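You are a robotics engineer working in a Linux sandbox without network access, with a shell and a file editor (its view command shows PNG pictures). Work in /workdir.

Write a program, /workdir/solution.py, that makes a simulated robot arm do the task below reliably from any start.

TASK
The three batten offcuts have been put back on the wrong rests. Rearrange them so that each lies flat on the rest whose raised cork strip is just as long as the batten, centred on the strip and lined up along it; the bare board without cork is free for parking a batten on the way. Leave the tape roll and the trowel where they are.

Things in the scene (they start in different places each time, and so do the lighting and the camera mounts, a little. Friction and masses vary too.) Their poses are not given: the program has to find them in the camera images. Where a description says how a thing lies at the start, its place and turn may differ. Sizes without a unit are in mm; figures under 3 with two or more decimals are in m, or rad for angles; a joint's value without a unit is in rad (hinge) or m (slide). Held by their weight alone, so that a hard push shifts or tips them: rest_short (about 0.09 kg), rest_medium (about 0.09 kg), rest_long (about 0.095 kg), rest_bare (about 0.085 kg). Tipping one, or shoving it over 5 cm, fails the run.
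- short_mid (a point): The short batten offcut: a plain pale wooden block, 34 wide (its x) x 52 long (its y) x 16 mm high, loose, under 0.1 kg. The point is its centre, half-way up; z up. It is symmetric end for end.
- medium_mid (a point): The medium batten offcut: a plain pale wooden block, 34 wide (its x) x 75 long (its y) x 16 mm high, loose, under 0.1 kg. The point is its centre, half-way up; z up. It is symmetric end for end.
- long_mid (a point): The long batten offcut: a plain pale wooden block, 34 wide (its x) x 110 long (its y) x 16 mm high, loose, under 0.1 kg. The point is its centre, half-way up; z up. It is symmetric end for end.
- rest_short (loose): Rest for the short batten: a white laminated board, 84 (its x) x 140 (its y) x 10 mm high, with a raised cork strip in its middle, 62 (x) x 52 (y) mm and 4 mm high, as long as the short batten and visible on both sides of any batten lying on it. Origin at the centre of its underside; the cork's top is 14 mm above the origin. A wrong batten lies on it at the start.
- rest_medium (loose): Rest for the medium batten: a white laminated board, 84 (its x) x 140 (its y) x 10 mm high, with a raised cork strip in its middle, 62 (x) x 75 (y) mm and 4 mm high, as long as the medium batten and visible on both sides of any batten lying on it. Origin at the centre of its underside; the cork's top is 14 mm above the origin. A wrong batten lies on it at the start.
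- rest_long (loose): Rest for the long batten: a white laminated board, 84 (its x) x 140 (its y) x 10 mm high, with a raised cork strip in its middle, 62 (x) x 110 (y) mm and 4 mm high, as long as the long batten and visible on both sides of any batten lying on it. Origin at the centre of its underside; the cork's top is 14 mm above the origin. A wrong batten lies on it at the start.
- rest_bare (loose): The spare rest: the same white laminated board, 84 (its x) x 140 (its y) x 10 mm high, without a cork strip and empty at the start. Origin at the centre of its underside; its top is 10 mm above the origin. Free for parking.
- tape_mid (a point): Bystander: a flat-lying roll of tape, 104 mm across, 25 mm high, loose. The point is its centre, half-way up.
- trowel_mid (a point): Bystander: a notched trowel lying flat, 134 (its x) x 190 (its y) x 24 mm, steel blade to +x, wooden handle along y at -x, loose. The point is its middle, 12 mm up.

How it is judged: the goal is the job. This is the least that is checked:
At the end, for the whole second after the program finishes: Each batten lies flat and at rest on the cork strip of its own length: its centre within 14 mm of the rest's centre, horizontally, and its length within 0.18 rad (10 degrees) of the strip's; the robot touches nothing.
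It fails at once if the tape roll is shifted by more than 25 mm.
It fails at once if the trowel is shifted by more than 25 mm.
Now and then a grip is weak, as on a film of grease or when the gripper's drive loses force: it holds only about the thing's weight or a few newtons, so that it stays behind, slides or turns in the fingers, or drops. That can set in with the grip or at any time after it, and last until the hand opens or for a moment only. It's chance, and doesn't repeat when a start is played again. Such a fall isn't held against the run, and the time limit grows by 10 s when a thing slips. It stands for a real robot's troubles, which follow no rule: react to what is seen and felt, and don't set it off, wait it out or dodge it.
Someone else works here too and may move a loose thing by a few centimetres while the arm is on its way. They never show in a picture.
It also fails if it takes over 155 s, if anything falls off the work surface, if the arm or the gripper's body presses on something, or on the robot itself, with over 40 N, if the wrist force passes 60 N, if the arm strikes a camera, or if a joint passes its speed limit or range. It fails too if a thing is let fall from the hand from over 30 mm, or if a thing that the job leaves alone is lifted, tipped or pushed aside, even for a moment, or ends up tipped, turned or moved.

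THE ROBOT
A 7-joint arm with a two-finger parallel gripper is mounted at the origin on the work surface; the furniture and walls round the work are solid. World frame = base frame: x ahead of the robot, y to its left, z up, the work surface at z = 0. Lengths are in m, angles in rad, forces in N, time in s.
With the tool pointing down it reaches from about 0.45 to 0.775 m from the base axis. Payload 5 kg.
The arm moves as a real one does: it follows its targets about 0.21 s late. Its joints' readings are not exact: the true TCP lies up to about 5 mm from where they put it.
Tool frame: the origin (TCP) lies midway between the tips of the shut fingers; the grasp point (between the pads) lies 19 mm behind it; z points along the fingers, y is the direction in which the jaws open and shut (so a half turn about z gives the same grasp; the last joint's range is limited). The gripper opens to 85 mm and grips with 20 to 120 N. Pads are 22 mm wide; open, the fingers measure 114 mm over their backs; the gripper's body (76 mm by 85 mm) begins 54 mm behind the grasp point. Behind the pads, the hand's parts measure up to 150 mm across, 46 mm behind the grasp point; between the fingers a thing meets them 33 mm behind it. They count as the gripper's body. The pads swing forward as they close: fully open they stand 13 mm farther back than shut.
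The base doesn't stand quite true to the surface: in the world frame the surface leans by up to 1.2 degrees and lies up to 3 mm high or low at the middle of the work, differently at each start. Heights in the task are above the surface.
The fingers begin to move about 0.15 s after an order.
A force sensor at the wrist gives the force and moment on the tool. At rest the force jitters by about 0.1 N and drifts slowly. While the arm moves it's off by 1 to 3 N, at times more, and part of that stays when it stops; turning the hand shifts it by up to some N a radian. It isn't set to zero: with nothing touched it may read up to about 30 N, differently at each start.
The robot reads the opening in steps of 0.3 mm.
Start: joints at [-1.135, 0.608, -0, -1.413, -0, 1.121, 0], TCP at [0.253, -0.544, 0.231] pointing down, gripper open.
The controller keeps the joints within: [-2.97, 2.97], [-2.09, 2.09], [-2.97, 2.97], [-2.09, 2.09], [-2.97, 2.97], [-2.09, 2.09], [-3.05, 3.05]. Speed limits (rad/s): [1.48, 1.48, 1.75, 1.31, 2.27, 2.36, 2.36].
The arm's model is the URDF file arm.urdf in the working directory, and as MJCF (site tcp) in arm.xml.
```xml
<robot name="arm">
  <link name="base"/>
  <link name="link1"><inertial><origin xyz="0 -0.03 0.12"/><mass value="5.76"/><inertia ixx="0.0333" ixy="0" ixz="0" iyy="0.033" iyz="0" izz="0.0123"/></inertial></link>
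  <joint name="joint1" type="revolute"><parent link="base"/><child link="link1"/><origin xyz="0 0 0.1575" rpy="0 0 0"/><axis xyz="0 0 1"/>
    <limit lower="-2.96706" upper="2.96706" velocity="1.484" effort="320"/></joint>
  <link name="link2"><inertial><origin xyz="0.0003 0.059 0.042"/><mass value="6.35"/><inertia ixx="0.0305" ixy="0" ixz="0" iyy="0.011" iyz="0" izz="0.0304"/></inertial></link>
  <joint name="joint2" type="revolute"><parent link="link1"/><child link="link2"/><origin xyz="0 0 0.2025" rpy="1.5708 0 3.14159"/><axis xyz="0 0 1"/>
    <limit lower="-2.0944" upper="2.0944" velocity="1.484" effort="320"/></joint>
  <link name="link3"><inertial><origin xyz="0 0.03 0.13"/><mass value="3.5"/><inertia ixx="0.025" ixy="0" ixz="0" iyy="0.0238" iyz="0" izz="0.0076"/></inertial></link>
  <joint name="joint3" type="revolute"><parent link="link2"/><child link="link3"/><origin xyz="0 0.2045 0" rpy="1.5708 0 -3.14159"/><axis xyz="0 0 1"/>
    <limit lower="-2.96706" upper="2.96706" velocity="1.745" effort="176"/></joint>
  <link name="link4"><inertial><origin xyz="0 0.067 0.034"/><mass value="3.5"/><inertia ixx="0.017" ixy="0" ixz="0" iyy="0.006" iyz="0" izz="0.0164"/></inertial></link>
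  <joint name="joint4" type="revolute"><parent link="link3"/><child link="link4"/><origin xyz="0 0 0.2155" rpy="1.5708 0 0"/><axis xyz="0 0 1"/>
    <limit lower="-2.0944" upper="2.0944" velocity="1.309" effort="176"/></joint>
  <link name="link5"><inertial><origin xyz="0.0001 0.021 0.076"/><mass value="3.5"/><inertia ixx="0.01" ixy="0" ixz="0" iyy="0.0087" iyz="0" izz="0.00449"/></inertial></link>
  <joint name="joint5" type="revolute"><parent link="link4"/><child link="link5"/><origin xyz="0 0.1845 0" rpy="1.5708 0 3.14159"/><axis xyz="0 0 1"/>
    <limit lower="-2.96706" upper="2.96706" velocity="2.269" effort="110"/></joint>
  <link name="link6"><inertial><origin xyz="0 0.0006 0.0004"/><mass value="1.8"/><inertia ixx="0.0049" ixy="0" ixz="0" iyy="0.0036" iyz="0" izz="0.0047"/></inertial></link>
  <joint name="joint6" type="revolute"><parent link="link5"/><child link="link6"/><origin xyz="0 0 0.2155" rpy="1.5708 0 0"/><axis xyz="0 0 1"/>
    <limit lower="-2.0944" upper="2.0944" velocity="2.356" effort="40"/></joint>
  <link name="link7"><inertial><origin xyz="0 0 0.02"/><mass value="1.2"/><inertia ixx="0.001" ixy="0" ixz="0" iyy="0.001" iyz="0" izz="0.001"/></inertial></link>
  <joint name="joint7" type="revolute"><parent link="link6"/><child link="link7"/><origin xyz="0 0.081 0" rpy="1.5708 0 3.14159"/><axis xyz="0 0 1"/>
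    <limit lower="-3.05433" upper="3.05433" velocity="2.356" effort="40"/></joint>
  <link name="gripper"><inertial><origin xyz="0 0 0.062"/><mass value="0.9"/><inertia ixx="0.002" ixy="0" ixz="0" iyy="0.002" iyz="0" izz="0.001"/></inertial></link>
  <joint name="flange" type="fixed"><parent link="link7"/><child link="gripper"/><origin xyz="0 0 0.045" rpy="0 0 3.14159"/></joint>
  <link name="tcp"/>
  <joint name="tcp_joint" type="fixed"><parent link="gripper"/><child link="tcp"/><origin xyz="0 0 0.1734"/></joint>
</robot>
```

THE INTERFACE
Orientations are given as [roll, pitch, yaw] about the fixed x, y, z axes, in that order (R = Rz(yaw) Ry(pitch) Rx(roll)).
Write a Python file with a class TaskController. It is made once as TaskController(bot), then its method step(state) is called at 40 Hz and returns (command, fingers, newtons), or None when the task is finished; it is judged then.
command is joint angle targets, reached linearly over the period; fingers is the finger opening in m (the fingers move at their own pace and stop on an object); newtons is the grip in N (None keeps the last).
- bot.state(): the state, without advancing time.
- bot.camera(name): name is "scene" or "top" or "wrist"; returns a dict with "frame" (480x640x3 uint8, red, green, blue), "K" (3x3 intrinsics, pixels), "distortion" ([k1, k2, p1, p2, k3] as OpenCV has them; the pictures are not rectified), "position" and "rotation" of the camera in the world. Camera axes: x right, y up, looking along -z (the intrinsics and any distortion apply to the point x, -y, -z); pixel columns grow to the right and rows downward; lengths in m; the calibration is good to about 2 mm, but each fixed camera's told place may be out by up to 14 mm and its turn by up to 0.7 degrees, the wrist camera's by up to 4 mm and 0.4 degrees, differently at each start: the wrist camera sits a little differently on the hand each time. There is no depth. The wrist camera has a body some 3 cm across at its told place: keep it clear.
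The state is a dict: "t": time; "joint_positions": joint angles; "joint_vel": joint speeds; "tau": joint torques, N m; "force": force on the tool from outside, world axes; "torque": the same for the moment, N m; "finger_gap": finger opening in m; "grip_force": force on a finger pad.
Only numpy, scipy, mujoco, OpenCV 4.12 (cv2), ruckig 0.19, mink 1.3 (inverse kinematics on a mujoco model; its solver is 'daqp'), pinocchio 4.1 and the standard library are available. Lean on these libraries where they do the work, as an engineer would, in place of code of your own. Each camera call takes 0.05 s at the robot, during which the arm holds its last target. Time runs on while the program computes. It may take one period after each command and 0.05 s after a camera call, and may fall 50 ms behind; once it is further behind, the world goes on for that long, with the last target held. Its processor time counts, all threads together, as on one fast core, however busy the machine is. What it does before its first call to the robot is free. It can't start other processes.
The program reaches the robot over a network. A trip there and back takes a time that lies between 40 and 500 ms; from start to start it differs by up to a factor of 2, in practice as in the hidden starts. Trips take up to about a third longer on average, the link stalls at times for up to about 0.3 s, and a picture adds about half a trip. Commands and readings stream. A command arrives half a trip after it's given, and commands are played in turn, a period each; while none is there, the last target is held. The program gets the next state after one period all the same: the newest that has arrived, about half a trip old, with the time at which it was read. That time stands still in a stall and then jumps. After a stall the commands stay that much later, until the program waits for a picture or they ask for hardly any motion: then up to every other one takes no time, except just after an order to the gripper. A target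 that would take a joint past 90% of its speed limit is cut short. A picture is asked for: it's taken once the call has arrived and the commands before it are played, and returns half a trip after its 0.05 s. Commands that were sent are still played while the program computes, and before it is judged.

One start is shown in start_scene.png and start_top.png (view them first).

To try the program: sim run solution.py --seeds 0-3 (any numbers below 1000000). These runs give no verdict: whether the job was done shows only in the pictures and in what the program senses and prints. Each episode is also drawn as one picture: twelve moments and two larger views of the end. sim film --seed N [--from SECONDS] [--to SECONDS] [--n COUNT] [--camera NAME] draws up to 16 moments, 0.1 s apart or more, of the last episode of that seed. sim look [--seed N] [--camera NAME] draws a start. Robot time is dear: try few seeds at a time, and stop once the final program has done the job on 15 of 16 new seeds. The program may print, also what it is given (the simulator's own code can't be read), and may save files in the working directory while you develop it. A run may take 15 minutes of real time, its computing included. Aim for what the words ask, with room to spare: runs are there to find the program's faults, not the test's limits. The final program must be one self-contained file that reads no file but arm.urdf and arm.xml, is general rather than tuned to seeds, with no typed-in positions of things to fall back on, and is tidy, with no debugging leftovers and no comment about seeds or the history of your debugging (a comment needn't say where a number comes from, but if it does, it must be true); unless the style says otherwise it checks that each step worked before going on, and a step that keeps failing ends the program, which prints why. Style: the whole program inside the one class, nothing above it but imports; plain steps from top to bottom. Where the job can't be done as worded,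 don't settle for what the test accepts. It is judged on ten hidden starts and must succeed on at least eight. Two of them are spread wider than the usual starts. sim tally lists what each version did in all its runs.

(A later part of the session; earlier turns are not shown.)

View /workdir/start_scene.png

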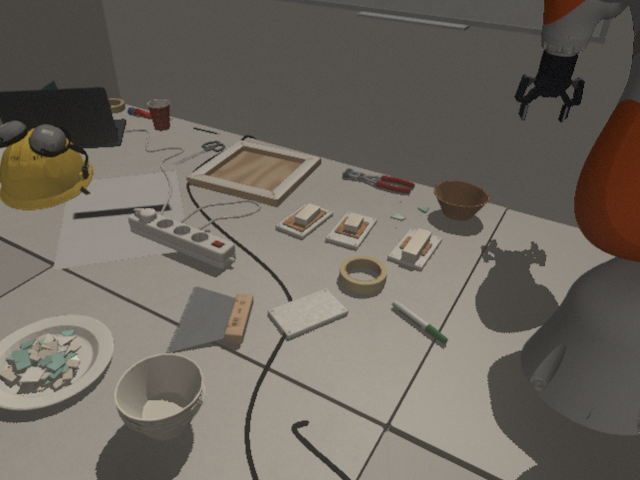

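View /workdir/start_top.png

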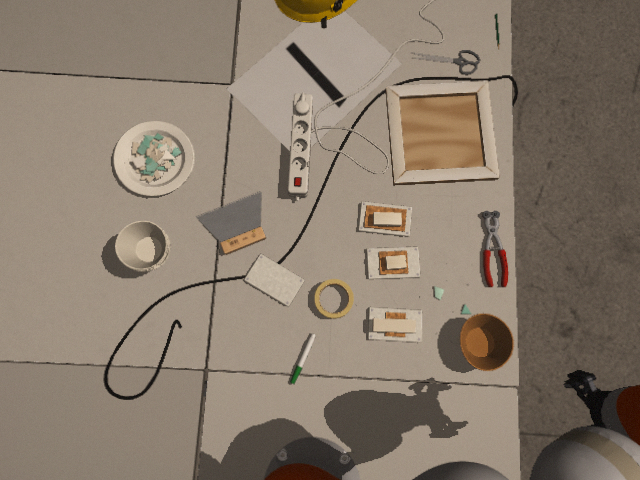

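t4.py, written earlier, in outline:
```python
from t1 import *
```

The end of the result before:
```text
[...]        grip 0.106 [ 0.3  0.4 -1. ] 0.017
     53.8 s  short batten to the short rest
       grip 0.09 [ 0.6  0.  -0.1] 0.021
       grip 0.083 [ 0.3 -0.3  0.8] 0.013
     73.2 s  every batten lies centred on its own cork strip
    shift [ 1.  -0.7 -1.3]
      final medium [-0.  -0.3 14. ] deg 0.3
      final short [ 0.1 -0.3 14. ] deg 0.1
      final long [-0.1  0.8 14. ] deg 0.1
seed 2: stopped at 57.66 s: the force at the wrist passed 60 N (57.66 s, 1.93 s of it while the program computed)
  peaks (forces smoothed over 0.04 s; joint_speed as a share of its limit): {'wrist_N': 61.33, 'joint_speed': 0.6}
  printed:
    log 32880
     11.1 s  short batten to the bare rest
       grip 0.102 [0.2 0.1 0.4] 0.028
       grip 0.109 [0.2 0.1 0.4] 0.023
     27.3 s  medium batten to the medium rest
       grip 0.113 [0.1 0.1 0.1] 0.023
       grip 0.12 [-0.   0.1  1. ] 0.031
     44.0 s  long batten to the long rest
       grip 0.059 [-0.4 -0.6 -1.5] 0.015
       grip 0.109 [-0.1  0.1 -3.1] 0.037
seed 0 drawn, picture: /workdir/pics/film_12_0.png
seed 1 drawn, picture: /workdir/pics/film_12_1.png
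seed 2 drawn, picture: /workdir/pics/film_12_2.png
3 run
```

```bash
cd /workdir; cat > tr.py <<'E'
import numpy as np,sys,matplotlib
matplotlib.use('Agg'); import matplotlib.pyplot as p
E
python3 tr.py 2>&1 | tail -1; python3 - <<'E'
import numpy as np
np.set_printoptions(suppress=True,linewidth=150)
for k in ('35090','36237','32880'):
    T=np.load(f'data/{k}/trace.npy'); F=T[:,8:11]-np.median(T[:,8:11],axis=0); n=np.linalg.norm(F,axis=1)
    idx=np.nonzero(n>8)[0]; print(k)
    for g in np.split(idx,np.nonzero(np.diff(idx)>10)[0]+1):
        if len(g): i=g[n[g].argmax()]; print('  t',T[g[0],0],T[g[-1],0],F[i].round(1),'z',T[i,[3,7]].round(4),'gap',T[i,11:14].round(4))
T=np.load('data/35090/trace.npy')
for r in T[(T[:,0]>13.5)&(T[:,0]<25)][::4]: print(r[[0,3,7,8,9,10,11,12,13]].round(4))
E
```

View /workdir/pics/film_12_2.png

```text
ModuleNotFoundError: No module named 'matplotlib'
35090
  t 24.6 24.9167 [-3.2  0.3 15.5] z [0.0168 0.0175] gap [ 0.0334 22.0274  0.058 ]
  t 34.2917 34.2917 [-0.8 -0.3  9.2] z [0.0203 0.0203] gap [ 0.0334 20.0226  0.    ]
  t 50.1083 50.1083 [-2.1 -0.1  9.9] z [0.0237 0.0237] gap [ 0.0334 20.5824  0.    ]
  t 56.725 57.1667 [-6.2  0.5 34. ] z [0.0212 0.0206] gap [ 0.0334 23.7493  0.058 ]
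36237
  t 30.4667 30.4667 [-1.8  0.9  9.9] z [0.0204 0.0204] gap [ 0.0334 19.8819  0.    ]
  t 36.6833 37.1167 [-10.   -0.   33.1] z [0.0186 0.018 ] gap [ 0.0334 23.8858  0.058 ]
  t 44.8333 44.8333 [-0.9 -0.5 10.6] z [0.0185 0.0185] gap [ 0.0334 20.7438  0.    ]
  t 51.65 51.9333 [-4.6  2.5 22.2] z [0.0197 0.0201] gap [ 0.0334 22.5907  0.058 ]
  t 59.775 59.775 [-2.1  0.7  8.8] z [0.0137 0.0138] gap [ 0.0334 19.0583  0.    ]
  t 66.9833 67.2583 [-4.8 -1.9 19.3] z [0.0186 0.019 ] gap [ 0.0334 22.6196  0.058 ]
32880
  t 17.875 17.875 [-1.  -0.2 10.8] z [0.0176 0.0176] gap [ 0.0337 10.5573  0.    ]
  t 24.975 25.2417 [-3.1 -1.  14.6] z [0.0148 0.0151] gap [ 0.0334 21.897   0.058 ]
  t 34.575 34.575 [-2.8  0.9  7.9] z [0.0155 0.0155] gap [ 0.0334 19.5831  0.    ]
  t 41.4667 42.0 [-7.2 -0.2 26.7] z [0.0183 0.0177] gap [ 0.0334 23.4976  0.058 ]
[13.525   0.1025  0.1025  3.9924  4.7181 -9.8214  0.085   0.      0.085 ]
[13.6083  0.1025  0.1025  4.2633  4.8314 -9.809   0.085   0.      0.085 ]
[13.725   0.1025  0.1025  3.8684  4.9221 -9.8557  0.085   0.      0.085 ]
[14.3333  0.1011  0.1025  4.2008  5.3166 -9.7396  0.085   0.      0.058 ]
[14.4417  0.0931  0.1025  4.2103  5.3008 -9.6947  0.085   0.      0.058 ]
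[14.5333  0.0777  0.1025  4.3475  5.2843 -9.6025  0.085   0.      0.058 ]
[14.6333  0.0605  0.1025  4.0754  5.1102 -9.6447  0.085   0.      0.058 ]
[14.7333  0.0487  0.1019  3.8019  5.2965 -8.9653  0.074   0.      0.058 ]
[14.8167  0.0447  0.0992  3.3773  5.6084 -8.172   0.0623  0.      0.058 ]
[14.9167  0.0446  0.091   3.5658  4.6716 -9.1404  0.0581  0.      0.058 ]
[15.0417  0.0446  0.0746  3.3862  4.9532 -9.7361  0.0581  0.      0.058 ]
[ 15.125    0.0446   0.0633   3.943    5.3381 -10.3764   0.0581   0.       0.058 ]
[ 15.2417   0.0446   0.0523   4.9802   5.448  -11.064    0.0581   0.       0.058 ]
[ 15.35     0.0446   0.0475   4.4603   4.7641 -10.3584   0.0581   0.       0.058 ]
[ 15.4333   0.0446   0.0459   4.2437   5.0777 -10.0457   0.0581   0.       0.058 ]
[15.5417  0.0446  0.0451  3.9816  5.0017 -9.7589  0.0581  0.      0.058 ]
[16.025   0.0425  0.0446  4.2683  5.022  -9.6618  0.0581  0.      0.058 ]
[16.15    0.039   0.0446  4.1322  5.0826 -9.7705  0.0581  0.      0.058 ]
[16.2583  0.0355  0.0446  4.2376  5.2688 -9.7736  0.0581  0.      0.058 ]
[16.35    0.032   0.0444  4.1644  5.0838 -9.4383  0.0581  0.      0.058 ]
[16.4     0.0285  0.0439  3.7502  4.9058 -9.3515  0.0581  0.      0.058 ]
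[16.5417  0.025   0.0408  4.0597  5.2294 -9.6704  0.0581  0.      0.058 ]
[16.6583  0.0215  0.0376  3.9975  5.3153 -9.6497  0.0581  0.      0.058 ]
[16.7417  0.0196  0.0355  4.1141  5.3502 -9.5077  0.0581  0.      0.058 ]
[16.8333  0.0196  0.0328  4.273   5.3704 -9.6386  0.0581  0.      0.058 ]
[16.9667  0.0196  0.0285  3.921   4.6789 -9.6242  0.0581  0.      0.058 ]
[17.0583  0.0196  0.0254  4.3777  4.8739 -9.2109  0.0581  0.      0.058 ]
[17.1417  0.0196  0.0228  4.3266  5.5828 -9.5828  0.0581  0.      0.058 ]
[ 17.2083   0.0196   0.0214   4.2466   5.1216 -10.0778   0.0581   0.       0.058 ]
[17.3583  0.0196  0.0201  3.9805  4.9024 -9.7831  0.0581  0.      0.    ]
[17.4583  0.0196  0.0198  4.0896  5.0714 -9.8011  0.0581  0.      0.    ]
[17.5583  0.0196  0.0197  3.9792  4.8551 -9.8208  0.0581  0.      0.    ]
[17.65    0.0196  0.0196  4.0587  4.8721 -9.9308  0.0581  0.      0.    ]
[17.7083  0.0196  0.0196  3.9258  4.8037 -9.8401  0.0581  0.      0.    ]
[ 17.85     0.0196   0.0196   4.0041   5.0115 -10.1517   0.0385   0.       0.    ]
[17.9417  0.0196  0.0197  4.1695  4.8717 -7.0415  0.0334 20.6428  0.    ]
[18.05    0.0198  0.0197  4.1382  4.961  -7.496   0.0334 20.5655  0.    ]
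[18.15    0.0239  0.0197  4.224   4.9318 -7.4426  0.0334 20.5662  0.    ]
[18.2583  0.0355  0.0197  4.1397  4.9228 -7.3719  0.0334 20.5672  0.    ]
[18.3583  0.0496  0.0197  4.1321  5.0519 -7.583   0.0334 20.5579  0.    ]
[18.375   0.0587  0.0197  4.139   5.0513 -7.967   0.0334 20.5181  0.    ]
[ 18.5583   0.0607   0.0229   3.4133   5.1958 -10.5636   0.0334  20.2445   0.    ]
[ 18.6583   0.0607   0.029    4.4444   5.2465 -10.7771   0.0334  20.2476   0.    ]
[ 18.725    0.0607   0.0334   3.9551   5.3792 -11.1176   0.0334  20.2457   0.    ]
[ 18.8667   0.0607   0.0467   3.9556   5.8591 -10.0141   0.0334  20.2476   0.    ]
[18.9417  0.0607  0.0527  4.5115  5.3305 -9.2005  0.0334 20.2485  0.    ]
[19.0583  0.0607  0.0578  4.0992  4.9338 -9.5826  0.0334 20.2488  0.    ]
[19.15    0.0607  0.0594  4.2485  5.0203 -9.9048  0.0334 20.2485  0.    ]
[19.2333  0.0607  0.0601  4.0171  5.5524 -9.9081  0.0334 20.2479  0.    ]
[ 19.3333   0.0607   0.0604   3.9642   5.294  -10.5274   0.0334  20.2488   0.    ]
[ 19.4583   0.0609   0.0606   4.0514   5.3239 -10.1494   0.0334  20.2477   0.    ]
[ 19.55     0.061    0.0606   4.0546   5.1022 -10.4583   0.0334  20.248    0.    ]
[ 19.6667   0.0612   0.0607   3.6311   4.7289 -10.5073   0.0334  20.2477   0.    ]
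[ 19.7583   0.0614   0.0607   3.3666   3.7823 -10.0488   0.0334  20.2481   0.    ]
[ 19.8333   0.0616   0.0608   2.9533   3.4402 -10.8311   0.0334  20.2481   0.    ]
[19.9583  0.0617  0.0609  3.8552  4.1531 -9.3978  0.0334 20.2483  0.    ]
[ 20.05     0.0619   0.0611   3.6902   4.1718 -11.0846   0.0334  20.2487   0.    ]
[20.1583  0.0621  0.0612  4.002   3.8133 -9.835   0.0334 20.2488  0.    ]
[20.2583  0.0622  0.0614  4.245   4.9654 -9.6955  0.0334 20.2484  0.    ]
[ 20.3583   0.0623   0.0616   3.0551   4.835  -10.5917   0.0334  20.2493   0.    ]
[ 20.425    0.0624   0.0617   4.0021   5.7532 -10.0519   0.0334  20.249    0.    ]
[ 20.55     0.0624   0.0619   3.7103   5.0967 -10.3394   0.0334  20.2495   0.    ]
[ 20.6417   0.0624   0.062    4.4913   5.2169 -10.5804   0.0334  20.2501   0.    ]
[ 20.75     0.0624   0.0622   3.3412   6.5687 -10.8886   0.0334  20.2499   0.    ]
[20.8083  0.0624  0.0622  3.557   6.5027 -9.9857  0.0334 20.25    0.    ]
[ 20.9583   0.0624   0.0623   4.1972   5.9617 -10.1553   0.0334  20.2501   0.    ]
[ 21.0417   0.0624   0.0623   3.6432   5.7717 -10.0428   0.0334  20.25     0.    ]
[ 21.1333   0.0624   0.0623   3.9098   5.8204 -10.15     0.0334  20.2502   0.    ]
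[ 21.75     0.06     0.0624   3.7402   5.9061 -10.098    0.0334  20.2502   0.    ]
[21.85    0.0513  0.0624  3.8778  5.6012 -9.9478  0.0334 20.2499  0.    ]
[ 21.95     0.0398   0.0624   3.6938   5.5775 -10.0222   0.0334  20.2502   0.    ]
[22.05    0.0325  0.0622  3.7325  6.0875 -9.484   0.0334 20.2502  0.    ]
[22.15    0.0312  0.0601  3.9252  6.8117 -9.5766  0.0334 20.2505  0.    ]
[22.15    0.0312  0.0601  3.9252  6.8117 -9.5766  0.0334 20.2505  0.    ]
[ 22.35     0.0312   0.0458   3.5543   6.1494 -10.5732   0.0334  20.2498   0.    ]
[ 22.45     0.0312   0.0393   3.7255   5.2003 -10.8024   0.0334  20.2487   0.    ]
[ 22.5583   0.0312   0.0357   3.897    5.4256 -10.0437   0.0334  20.2487   0.    ]
[ 22.65     0.0312   0.0336   3.4736   5.2361 -10.1865   0.0334  20.2486   0.    ]
[ 22.7167   0.0312   0.0326   3.8936   5.2647 -10.2602   0.0334  20.2486   0.    ]
[ 23.3083   0.0302   0.0312   3.91     5.8313 -10.0326   0.0334  20.2493   0.    ]
[23.4     0.0282  0.0312  3.9582  5.7028 -9.9558  0.0334 20.2486  0.    ]
[ 23.5      0.0262   0.0312   4.0468   5.6854 -10.0337   0.0334  20.2488   0.    ]
[23.6083  0.0242  0.0311  3.981   5.7077 -9.9419  0.0334 20.2486  0.    ]
[23.7083  0.0222  0.0303  3.5306  5.512  -9.7483  0.0334 20.2491  0.    ]
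[23.7917  0.0202  0.0291  3.968   5.77   -9.835   0.0334 20.2492  0.    ]
[ 23.9083   0.0182   0.0272   4.109    5.3761 -10.0601   0.0334  20.2486   0.    ]
[ 23.975    0.0168   0.0259   3.9597   5.3433 -10.2349   0.0334  20.249    0.    ]
[ 24.0583   0.0168   0.0244   3.7922   5.6895 -10.5618   0.0334  20.2496   0.    ]
[ 24.0583   0.0168   0.0244   3.7922   5.6895 -10.5618   0.0334  20.2496   0.    ]
[ 24.3      0.0168   0.02     4.1671   5.4597 -10.2609   0.0334  20.2487   0.    ]
[ 24.3917   0.0168   0.0188   3.8309   5.5366 -10.0854   0.0334  20.2492   0.    ]
[24.5083  0.0168  0.018   3.7717  5.2206 -9.7283  0.0334 20.249   0.    ]
[24.575   0.0168  0.0176  2.2595  5.6401 -2.8838  0.0334 21.0861  0.058 ]
[24.675   0.0168  0.0176  1.7273  5.7064  2.1785  0.0334 21.6096  0.058 ]
[24.8     0.0168  0.0175  0.95    6.0109  4.9434  0.0334 21.9302  0.058 ]
[24.9167  0.0168  0.0175  0.7091  5.7482  5.7887  0.0334 22.0274  0.058 ]
```

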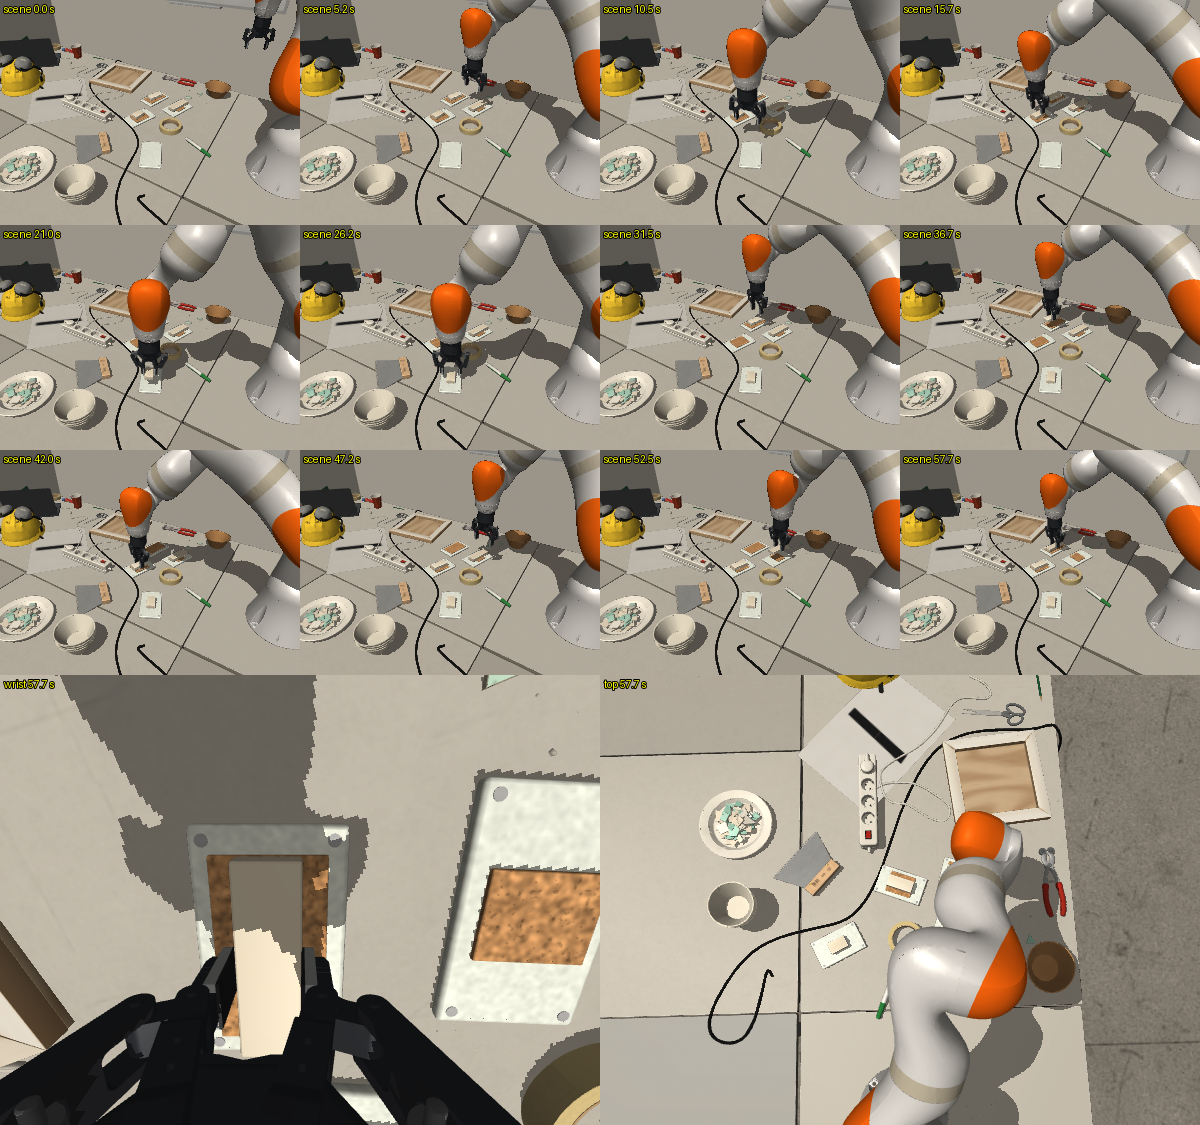

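```bash
cd /workdir; cat > t6.py <<'E'
from t4 import *
import sys
np.set_printoptions(suppress=True,linewidth=150)
def view(s):
    b.c=s; c.camera_shift=s['shift']; c.target.update(s['q']); c.rests=dict(s['rests']); c.battens=dict(s['battens']); return c.picture(s['name'])
if __name__=='__main__':
 for k in ('35090','36237','32880'):
  S=load(k); print(k)
  for i,s in enumerate(S):
    o=[(t,n,round(1e3*P[2,3],1),round(sc,3)) for t,n,P,sc in s.get('out',[]) if P is not None]
    print(i,round(s['state']['t'],1),s['fingers'],[(a,b_,float(z),float(q)) for a,b_,z,q in o], (1e3*s['in_hand'][:3,3]).round(1) if s['fingers']==0 else '')
 ims=[cv2.resize(und(s)[100:420,170:420],None,fx=2.4,fy=2.4) for s in S[-3:]]
 cv2.imwrite('m.png',np.hstack(ims))
 T=np.load('data/32880/trace.npy')
 for r in T[(T[:,0]>49.5)][::5]: print(r[[0,3,7,8,9,10,11,12,13]].round(4))
E
python3 t6.py
```

View /workdir/m.png

```text
35090
0 0.0 0.085 [] 
1 3.6 0.085 [('rest', 0.11, 2.4, 0.0), ('bat', 0.052, 16.4, 0.051), ('bat', 0.075, 16.4, 0.131), ('bat', 0.11, 16.4, 0.013)] 
2 5.8 0.085 [('rest', 0.0, 4.4, 0.0)] 
3 8.5 0.085 [('rest', 0.052, 3.3, 0.0), ('bat', 0.052, 17.3, 0.028), ('bat', 0.075, 17.3, 0.078), ('bat', 0.11, 17.3, 0.136)] 
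4 10.9 0.085 [('rest', 0.075, 6.7, 0.0), ('bat', 0.052, 20.7, 0.111), ('bat', 0.075, 20.7, 0.079), ('bat', 0.11, 20.7, -0.014)] 
5 13.8 0.085 [('rest', 0.11, 2.6, 0.0), ('bat', 0.075, 16.6, 0.088)] 
6 15.5 0.058 [] 
7 21.1 0.0 [('rest', 0.0, 4.4, 0.0)] [ 0.  -0.4 -1.8]
8 22.8 0.0 [('rest', 0.0, 4.4, 0.0)] [ 0.  -0.4 -1.8]
9 26.9 0.085 [('rest', 0.0, 4.4, 0.0), ('bat', 0.075, 14.4, 0.17)] 
10 29.9 0.085 [('rest', 0.052, 3.3, 0.0), ('bat', 0.11, 17.3, 0.108)] 
11 31.8 0.058 [] 
12 37.7 0.0 [('rest', 0.11, 2.6, 0.0)] [ 0.   0.2 -2.1]
13 39.2 0.0 [('rest', 0.11, 2.6, 0.0)] [ 0.   0.2 -2.1]
14 43.2 0.085 [('rest', 0.11, 2.4, 0.0), ('bat', 0.11, 16.4, 0.127)] 
15 46.0 0.085 [('rest', 0.075, 6.7, 0.0), ('bat', 0.052, 20.7, 0.101)] 
16 47.8 0.058 [] 
17 53.3 0.0 [('rest', 0.052, 3.3, 0.0)] [ 0.  -0.2 -2.2]
18 54.9 0.0 [('rest', 0.052, 3.3, 0.0)] [ 0.  -0.2 -2.2]
19 59.2 0.085 [('rest', 0.052, 3.5, 0.0), ('bat', 0.052, 17.5, 0.084)] 
20 61.9 0.085 [('rest', 0.0, 4.2, 0.0), ('bat', 0.075, 14.2, 0.093)] 
21 63.6 0.058 [] 
22 69.5 0.0 [('rest', 0.075, 6.7, 0.0)] [ 0.  -0.1 -2.5]
23 71.1 0.0 [('rest', 0.075, 6.7, 0.0)] [ 0.  -0.1 -2.5]
24 75.1 0.085 [('rest', 0.075, 6.6, 0.0), ('bat', 0.075, 20.6, 0.073)] 
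25 77.4 0.085 [('rest', 0.052, 3.2, 0.0), ('bat', 0.052, 17.2, 0.084)] 
26 80.1 0.085 [('rest', 0.11, 2.2, 0.0), ('bat', 0.11, 16.2, 0.129)] 
36237
0 0.0 0.085 [] 
1 3.4 0.085 [('rest', 0.11, 3.4, 0.0), ('bat', 0.052, 17.4, 0.056), ('bat', 0.075, 17.4, 0.108), ('bat', 0.11, 17.4, -0.009)] 
2 6.0 0.085 [('rest', 0.0, 0.9, 0.0)] 
3 8.1 0.085 [('rest', 0.075, 0.8, 0.0), ('bat', 0.052, 14.8, 0.113), ('bat', 0.075, 14.8, 0.066), ('bat', 0.11, 14.8, -0.054)] 
4 10.3 0.085 [('rest', 0.052, 1.5, 0.0), ('bat', 0.052, 15.5, 0.013), ('bat', 0.075, 15.5, 0.031), ('bat', 0.11, 15.5, 0.07)] 
5 12.4 0.085 [('rest', 0.075, 0.9, 0.0), ('bat', 0.052, 14.9, 0.108)] 
6 14.0 0.058 [] 
7 19.2 0.0 [('rest', 0.0, 0.9, 0.0)] [ 0.  -0.3 -1.9]
8 20.6 0.0 [('rest', 0.0, 0.9, 0.0)] [ 0.  -0.3 -1.9]
9 24.4 0.085 [('rest', 0.0, 0.8, 0.0), ('bat', 0.052, 10.8, 0.117)] 
10 26.6 0.085 [('rest', 0.11, 3.4, 0.0), ('bat', 0.075, 17.4, 0.115)] 
11 28.3 0.058 [] 
12 33.7 0.0 [('rest', 0.075, 0.9, 0.0)] [ 0.  -0.3 -1.6]
13 35.1 0.0 [('rest', 0.075, 0.9, 0.0)] [ 0.  -0.3 -1.6]
14 39.0 0.085 [('rest', 0.075, 0.9, 0.0), ('bat', 0.075, 14.9, 0.158)] 
15 41.1 0.085 [('rest', 0.052, 1.5, 0.0), ('bat', 0.11, 15.5, 0.146)] 
16 42.7 0.058 [] 
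17 48.6 0.0 [('rest', 0.11, 3.4, 0.0)] [ 0.   0.7 -1.7]
18 50.0 0.0 [('rest', 0.11, 3.4, 0.0)] [ 0.   0.7 -1.7]
19 53.8 0.085 [('rest', 0.11, 3.5, 0.0), ('bat', 0.11, 17.5, 0.16)] 
20 56.1 0.085 [('rest', 0.0, 0.7, 0.0), ('bat', 0.052, 10.7, 0.112)] 
21 57.7 0.058 [] 
22 63.9 0.0 [('rest', 0.052, 1.5, 0.0)] [ 0.  -0.1 -2.5]
23 65.3 0.0 [('rest', 0.052, 1.5, 0.0)] [ 0.  -0.1 -2.5]
24 69.1 0.085 [('rest', 0.052, 1.6, 0.0), ('bat', 0.052, 15.6, 0.109)] 
25 71.1 0.085 [('rest', 0.075, 0.8, 0.0), ('bat', 0.075, 14.8, 0.131)] 
26 73.2 0.085 [('rest', 0.11, 3.6, 0.0), ('bat', 0.11, 17.6, 0.165)] 
32880
0 0.0 0.085 [] 
1 3.6 0.085 [('rest', 0.052, -2.8, 0.0), ('bat', 0.052, 11.2, 0.015), ('bat', 0.075, 11.2, 0.063), ('bat', 0.11, 11.2, 0.111)] 
2 6.1 0.085 [('rest', 0.11, -1.3, 0.0), ('bat', 0.052, 12.7, 0.077), ('bat', 0.075, 12.7, 0.112), ('bat', 0.11, 12.7, 0.053)] 
3 8.6 0.085 [('rest', 0.075, 1.1, 0.0), ('bat', 0.052, 15.1, 0.121), ('bat', 0.075, 15.1, 0.052), ('bat', 0.11, 15.1, -0.024)] 
4 11.1 0.085 [('rest', 0.0, 2.3, 0.0)] 
5 13.4 0.085 [('rest', 0.075, 0.6, 0.0), ('bat', 0.052, 14.6, 0.128)] 
6 15.4 0.058 [] 
7 21.3 0.0 [('rest', 0.0, 2.3, 0.0)] [ 0.   0.1 -1.8]
8 23.0 0.0 [('rest', 0.0, 2.3, 0.0)] [ 0.   0.1 -1.8]
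9 27.3 0.085 [('rest', 0.0, 2.2, 0.0), ('bat', 0.052, 12.2, 0.129)] 
10 30.2 0.085 [('rest', 0.11, -1.5, 0.0), ('bat', 0.075, 12.5, 0.148)] 
11 32.1 0.058 [] 
12 37.9 0.0 [('rest', 0.075, 0.6, 0.0)] [ 0.   0.1 -1.6]
13 39.6 0.0 [('rest', 0.075, 0.6, 0.0)] [ 0.   0.1 -1.6]
14 44.0 0.085 [('rest', 0.075, 0.3, 0.0), ('bat', 0.075, 14.3, 0.111)] 
15 46.4 0.085 [('rest', 0.052, -2.6, 0.0), ('bat', 0.11, 11.4, 0.217)] 
16 48.3 0.058 [] 
17 54.0 0.0 [('rest', 0.11, -1.5, 0.0)] [ 0.  -0.9 -2.2]
18 55.7 0.0 [('rest', 0.11, -1.5, 0.0)] [ 0.  -0.9 -2.2]
[49.55    0.0149  0.0325  0.0308 -2.3009 -8.1179  0.0581  0.      0.058 ]
[49.675   0.0144  0.0283 -0.4566 -1.9089 -8.4401  0.0581  0.      0.058 ]
[49.7917  0.0144  0.0243 -0.5949 -1.9419 -8.573   0.0581  0.      0.058 ]
[49.9167  0.0144  0.02   -0.3256 -2.1905 -8.4719  0.0581  0.      0.058 ]
[50.025   0.0144  0.017  -0.4613 -3.1577 -8.6468  0.0581  0.      0.058 ]
[50.1667  0.0144  0.0152 -0.3414 -2.4306 -8.6076  0.0581  0.      0.058 ]
[50.2833  0.0144  0.0147 -0.4341 -2.3723 -8.252   0.0581  0.      0.    ]
[50.425   0.0144  0.0145 -0.5023 -2.1602 -8.3184  0.0581  0.      0.    ]
[50.5583  0.0144  0.0144 -0.6189 -2.3034 -8.2654  0.0581  0.      0.    ]
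[50.6833  0.0144  0.0144 -0.4843 -2.1554 -8.4557  0.0509  0.      0.    ]
[50.7917  0.0144  0.0144 -0.3648 -2.323  -8.3349  0.0347  0.      0.    ]
[50.9167  0.0144  0.0145 -0.9965 -2.1935 -4.0714  0.0334 19.8532  0.    ]
[51.0083  0.017   0.0145 -1.1207 -2.2597 -4.1178  0.0334 19.8565  0.    ]
[51.1833  0.0303  0.0145 -1.0509 -2.2278 -4.1019  0.0334 19.856   0.    ]
[51.3     0.0474  0.0145 -1.0088 -2.2083 -4.0813  0.0334 19.8552  0.    ]
[51.425   0.055   0.0147 -0.2932 -2.4367 -8.9784  0.0334 19.9773  0.    ]
[ 51.5667   0.0554   0.0179  -0.5896  -2.1541 -10.177    0.0334  19.975    0.    ]
[51.6583  0.0554  0.0247 -0.726  -3.1707 -9.835   0.0334 19.9778  0.    ]
[51.8     0.0554  0.0398 -0.6105 -1.5421 -8.807   0.0334 19.9824  0.    ]
[51.9333  0.0554  0.0498 -0.3728 -2.179  -8.3635  0.0334 19.9838  0.    ]
[52.0583  0.0554  0.0535 -0.1211 -2.3383 -8.9922  0.0334 19.9832  0.    ]
[52.1917  0.0554  0.0548 -0.0647 -2.0243 -9.0112  0.0334 19.9833  0.    ]
[52.3083  0.0554  0.0552 -0.285  -2.1703 -9.2505  0.0334 19.9826  0.    ]
[52.4083  0.0555  0.0553 -0.4447 -2.1141 -9.1421  0.0334 19.9822  0.    ]
[52.5667  0.0557  0.0553 -0.4631 -2.3029 -8.9585  0.0334 19.9805  0.    ]
[52.6833  0.0559  0.0553 -1.8721 -2.2837 -9.0272  0.0334 19.9812  0.    ]
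[52.8083  0.0561  0.0554 -1.901  -2.8539 -8.6613  0.0334 19.9809  0.    ]
[52.9167  0.0562  0.0554 -1.2286 -2.6045 -9.1077  0.0334 20.12    0.    ]
[ 53.0667   0.0564   0.0556   0.3516  -2.7007 -10.4298   0.0337   6.2311   0.    ]
[53.1917  0.0565  0.0558 -0.9774 -1.963  -7.8472  0.033  26.6278  0.    ]
[53.3083  0.0565  0.0559 -1.0159 -2.4136 -9.0203  0.033  26.6295  0.    ]
[53.4333  0.0565  0.0561  0.0129 -1.7675 -9.2782  0.033  26.6291  0.    ]
[53.5583  0.0565  0.0562  0.6632 -2.6004 -9.5235  0.033  26.6295  0.    ]
[53.6667  0.0565  0.0563  0.8175 -1.527  -8.8978  0.033  26.6305  0.    ]
[53.8083  0.0565  0.0564  0.3179 -1.9585 -9.1009  0.033  26.6305  0.    ]
[53.875   0.0565  0.0564 -0.01   -2.0993 -9.2211  0.033  26.6309  0.    ]
[54.6583  0.0563  0.0564 -0.7167 -2.0876 -9.1362  0.033  26.6301  0.    ]
[54.775   0.0511  0.0564 -0.6385 -2.3524 -9.087   0.033  26.6311  0.    ]
[54.9     0.0389  0.0564 -0.5839 -2.2696 -8.9792  0.033  26.6309  0.    ]
[54.975   0.0307  0.0564 -0.5757 -2.3465 -9.0483  0.033  26.6307  0.    ]
[55.1417  0.0298  0.055  -0.8818 -2.4872 -8.6615  0.033  26.6309  0.    ]
[55.2417  0.0298  0.0516 -0.485  -1.4876 -8.2283  0.033  26.6309  0.    ]
[55.4     0.0298  0.0408 -0.2668 -2.9562 -9.513   0.033  26.6307  0.    ]
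[55.5333  0.0298  0.0337 -0.0639 -3.0018 -9.6273  0.033  26.6301  0.    ]
[55.6417  0.0298  0.0313 -0.5512 -2.7923 -9.7638  0.033  26.6297  0.    ]
[56.4333  0.0297  0.0298 -0.1959 -2.0401 -9.0583  0.033  26.6313  0.    ]
[56.5833  0.0273  0.0298 -0.5118 -2.154  -8.8767  0.033  26.6305  0.    ]
[56.7     0.0248  0.0298 -0.4888 -1.9653 -8.8147  0.033  26.6305  0.    ]
[56.825   0.0223  0.0298 -0.2332 -2.1023 -8.8966  0.033  26.6306  0.    ]
[56.95    0.0198  0.029  -0.1019 -2.2185 -9.0133  0.033  26.6314  0.    ]
```

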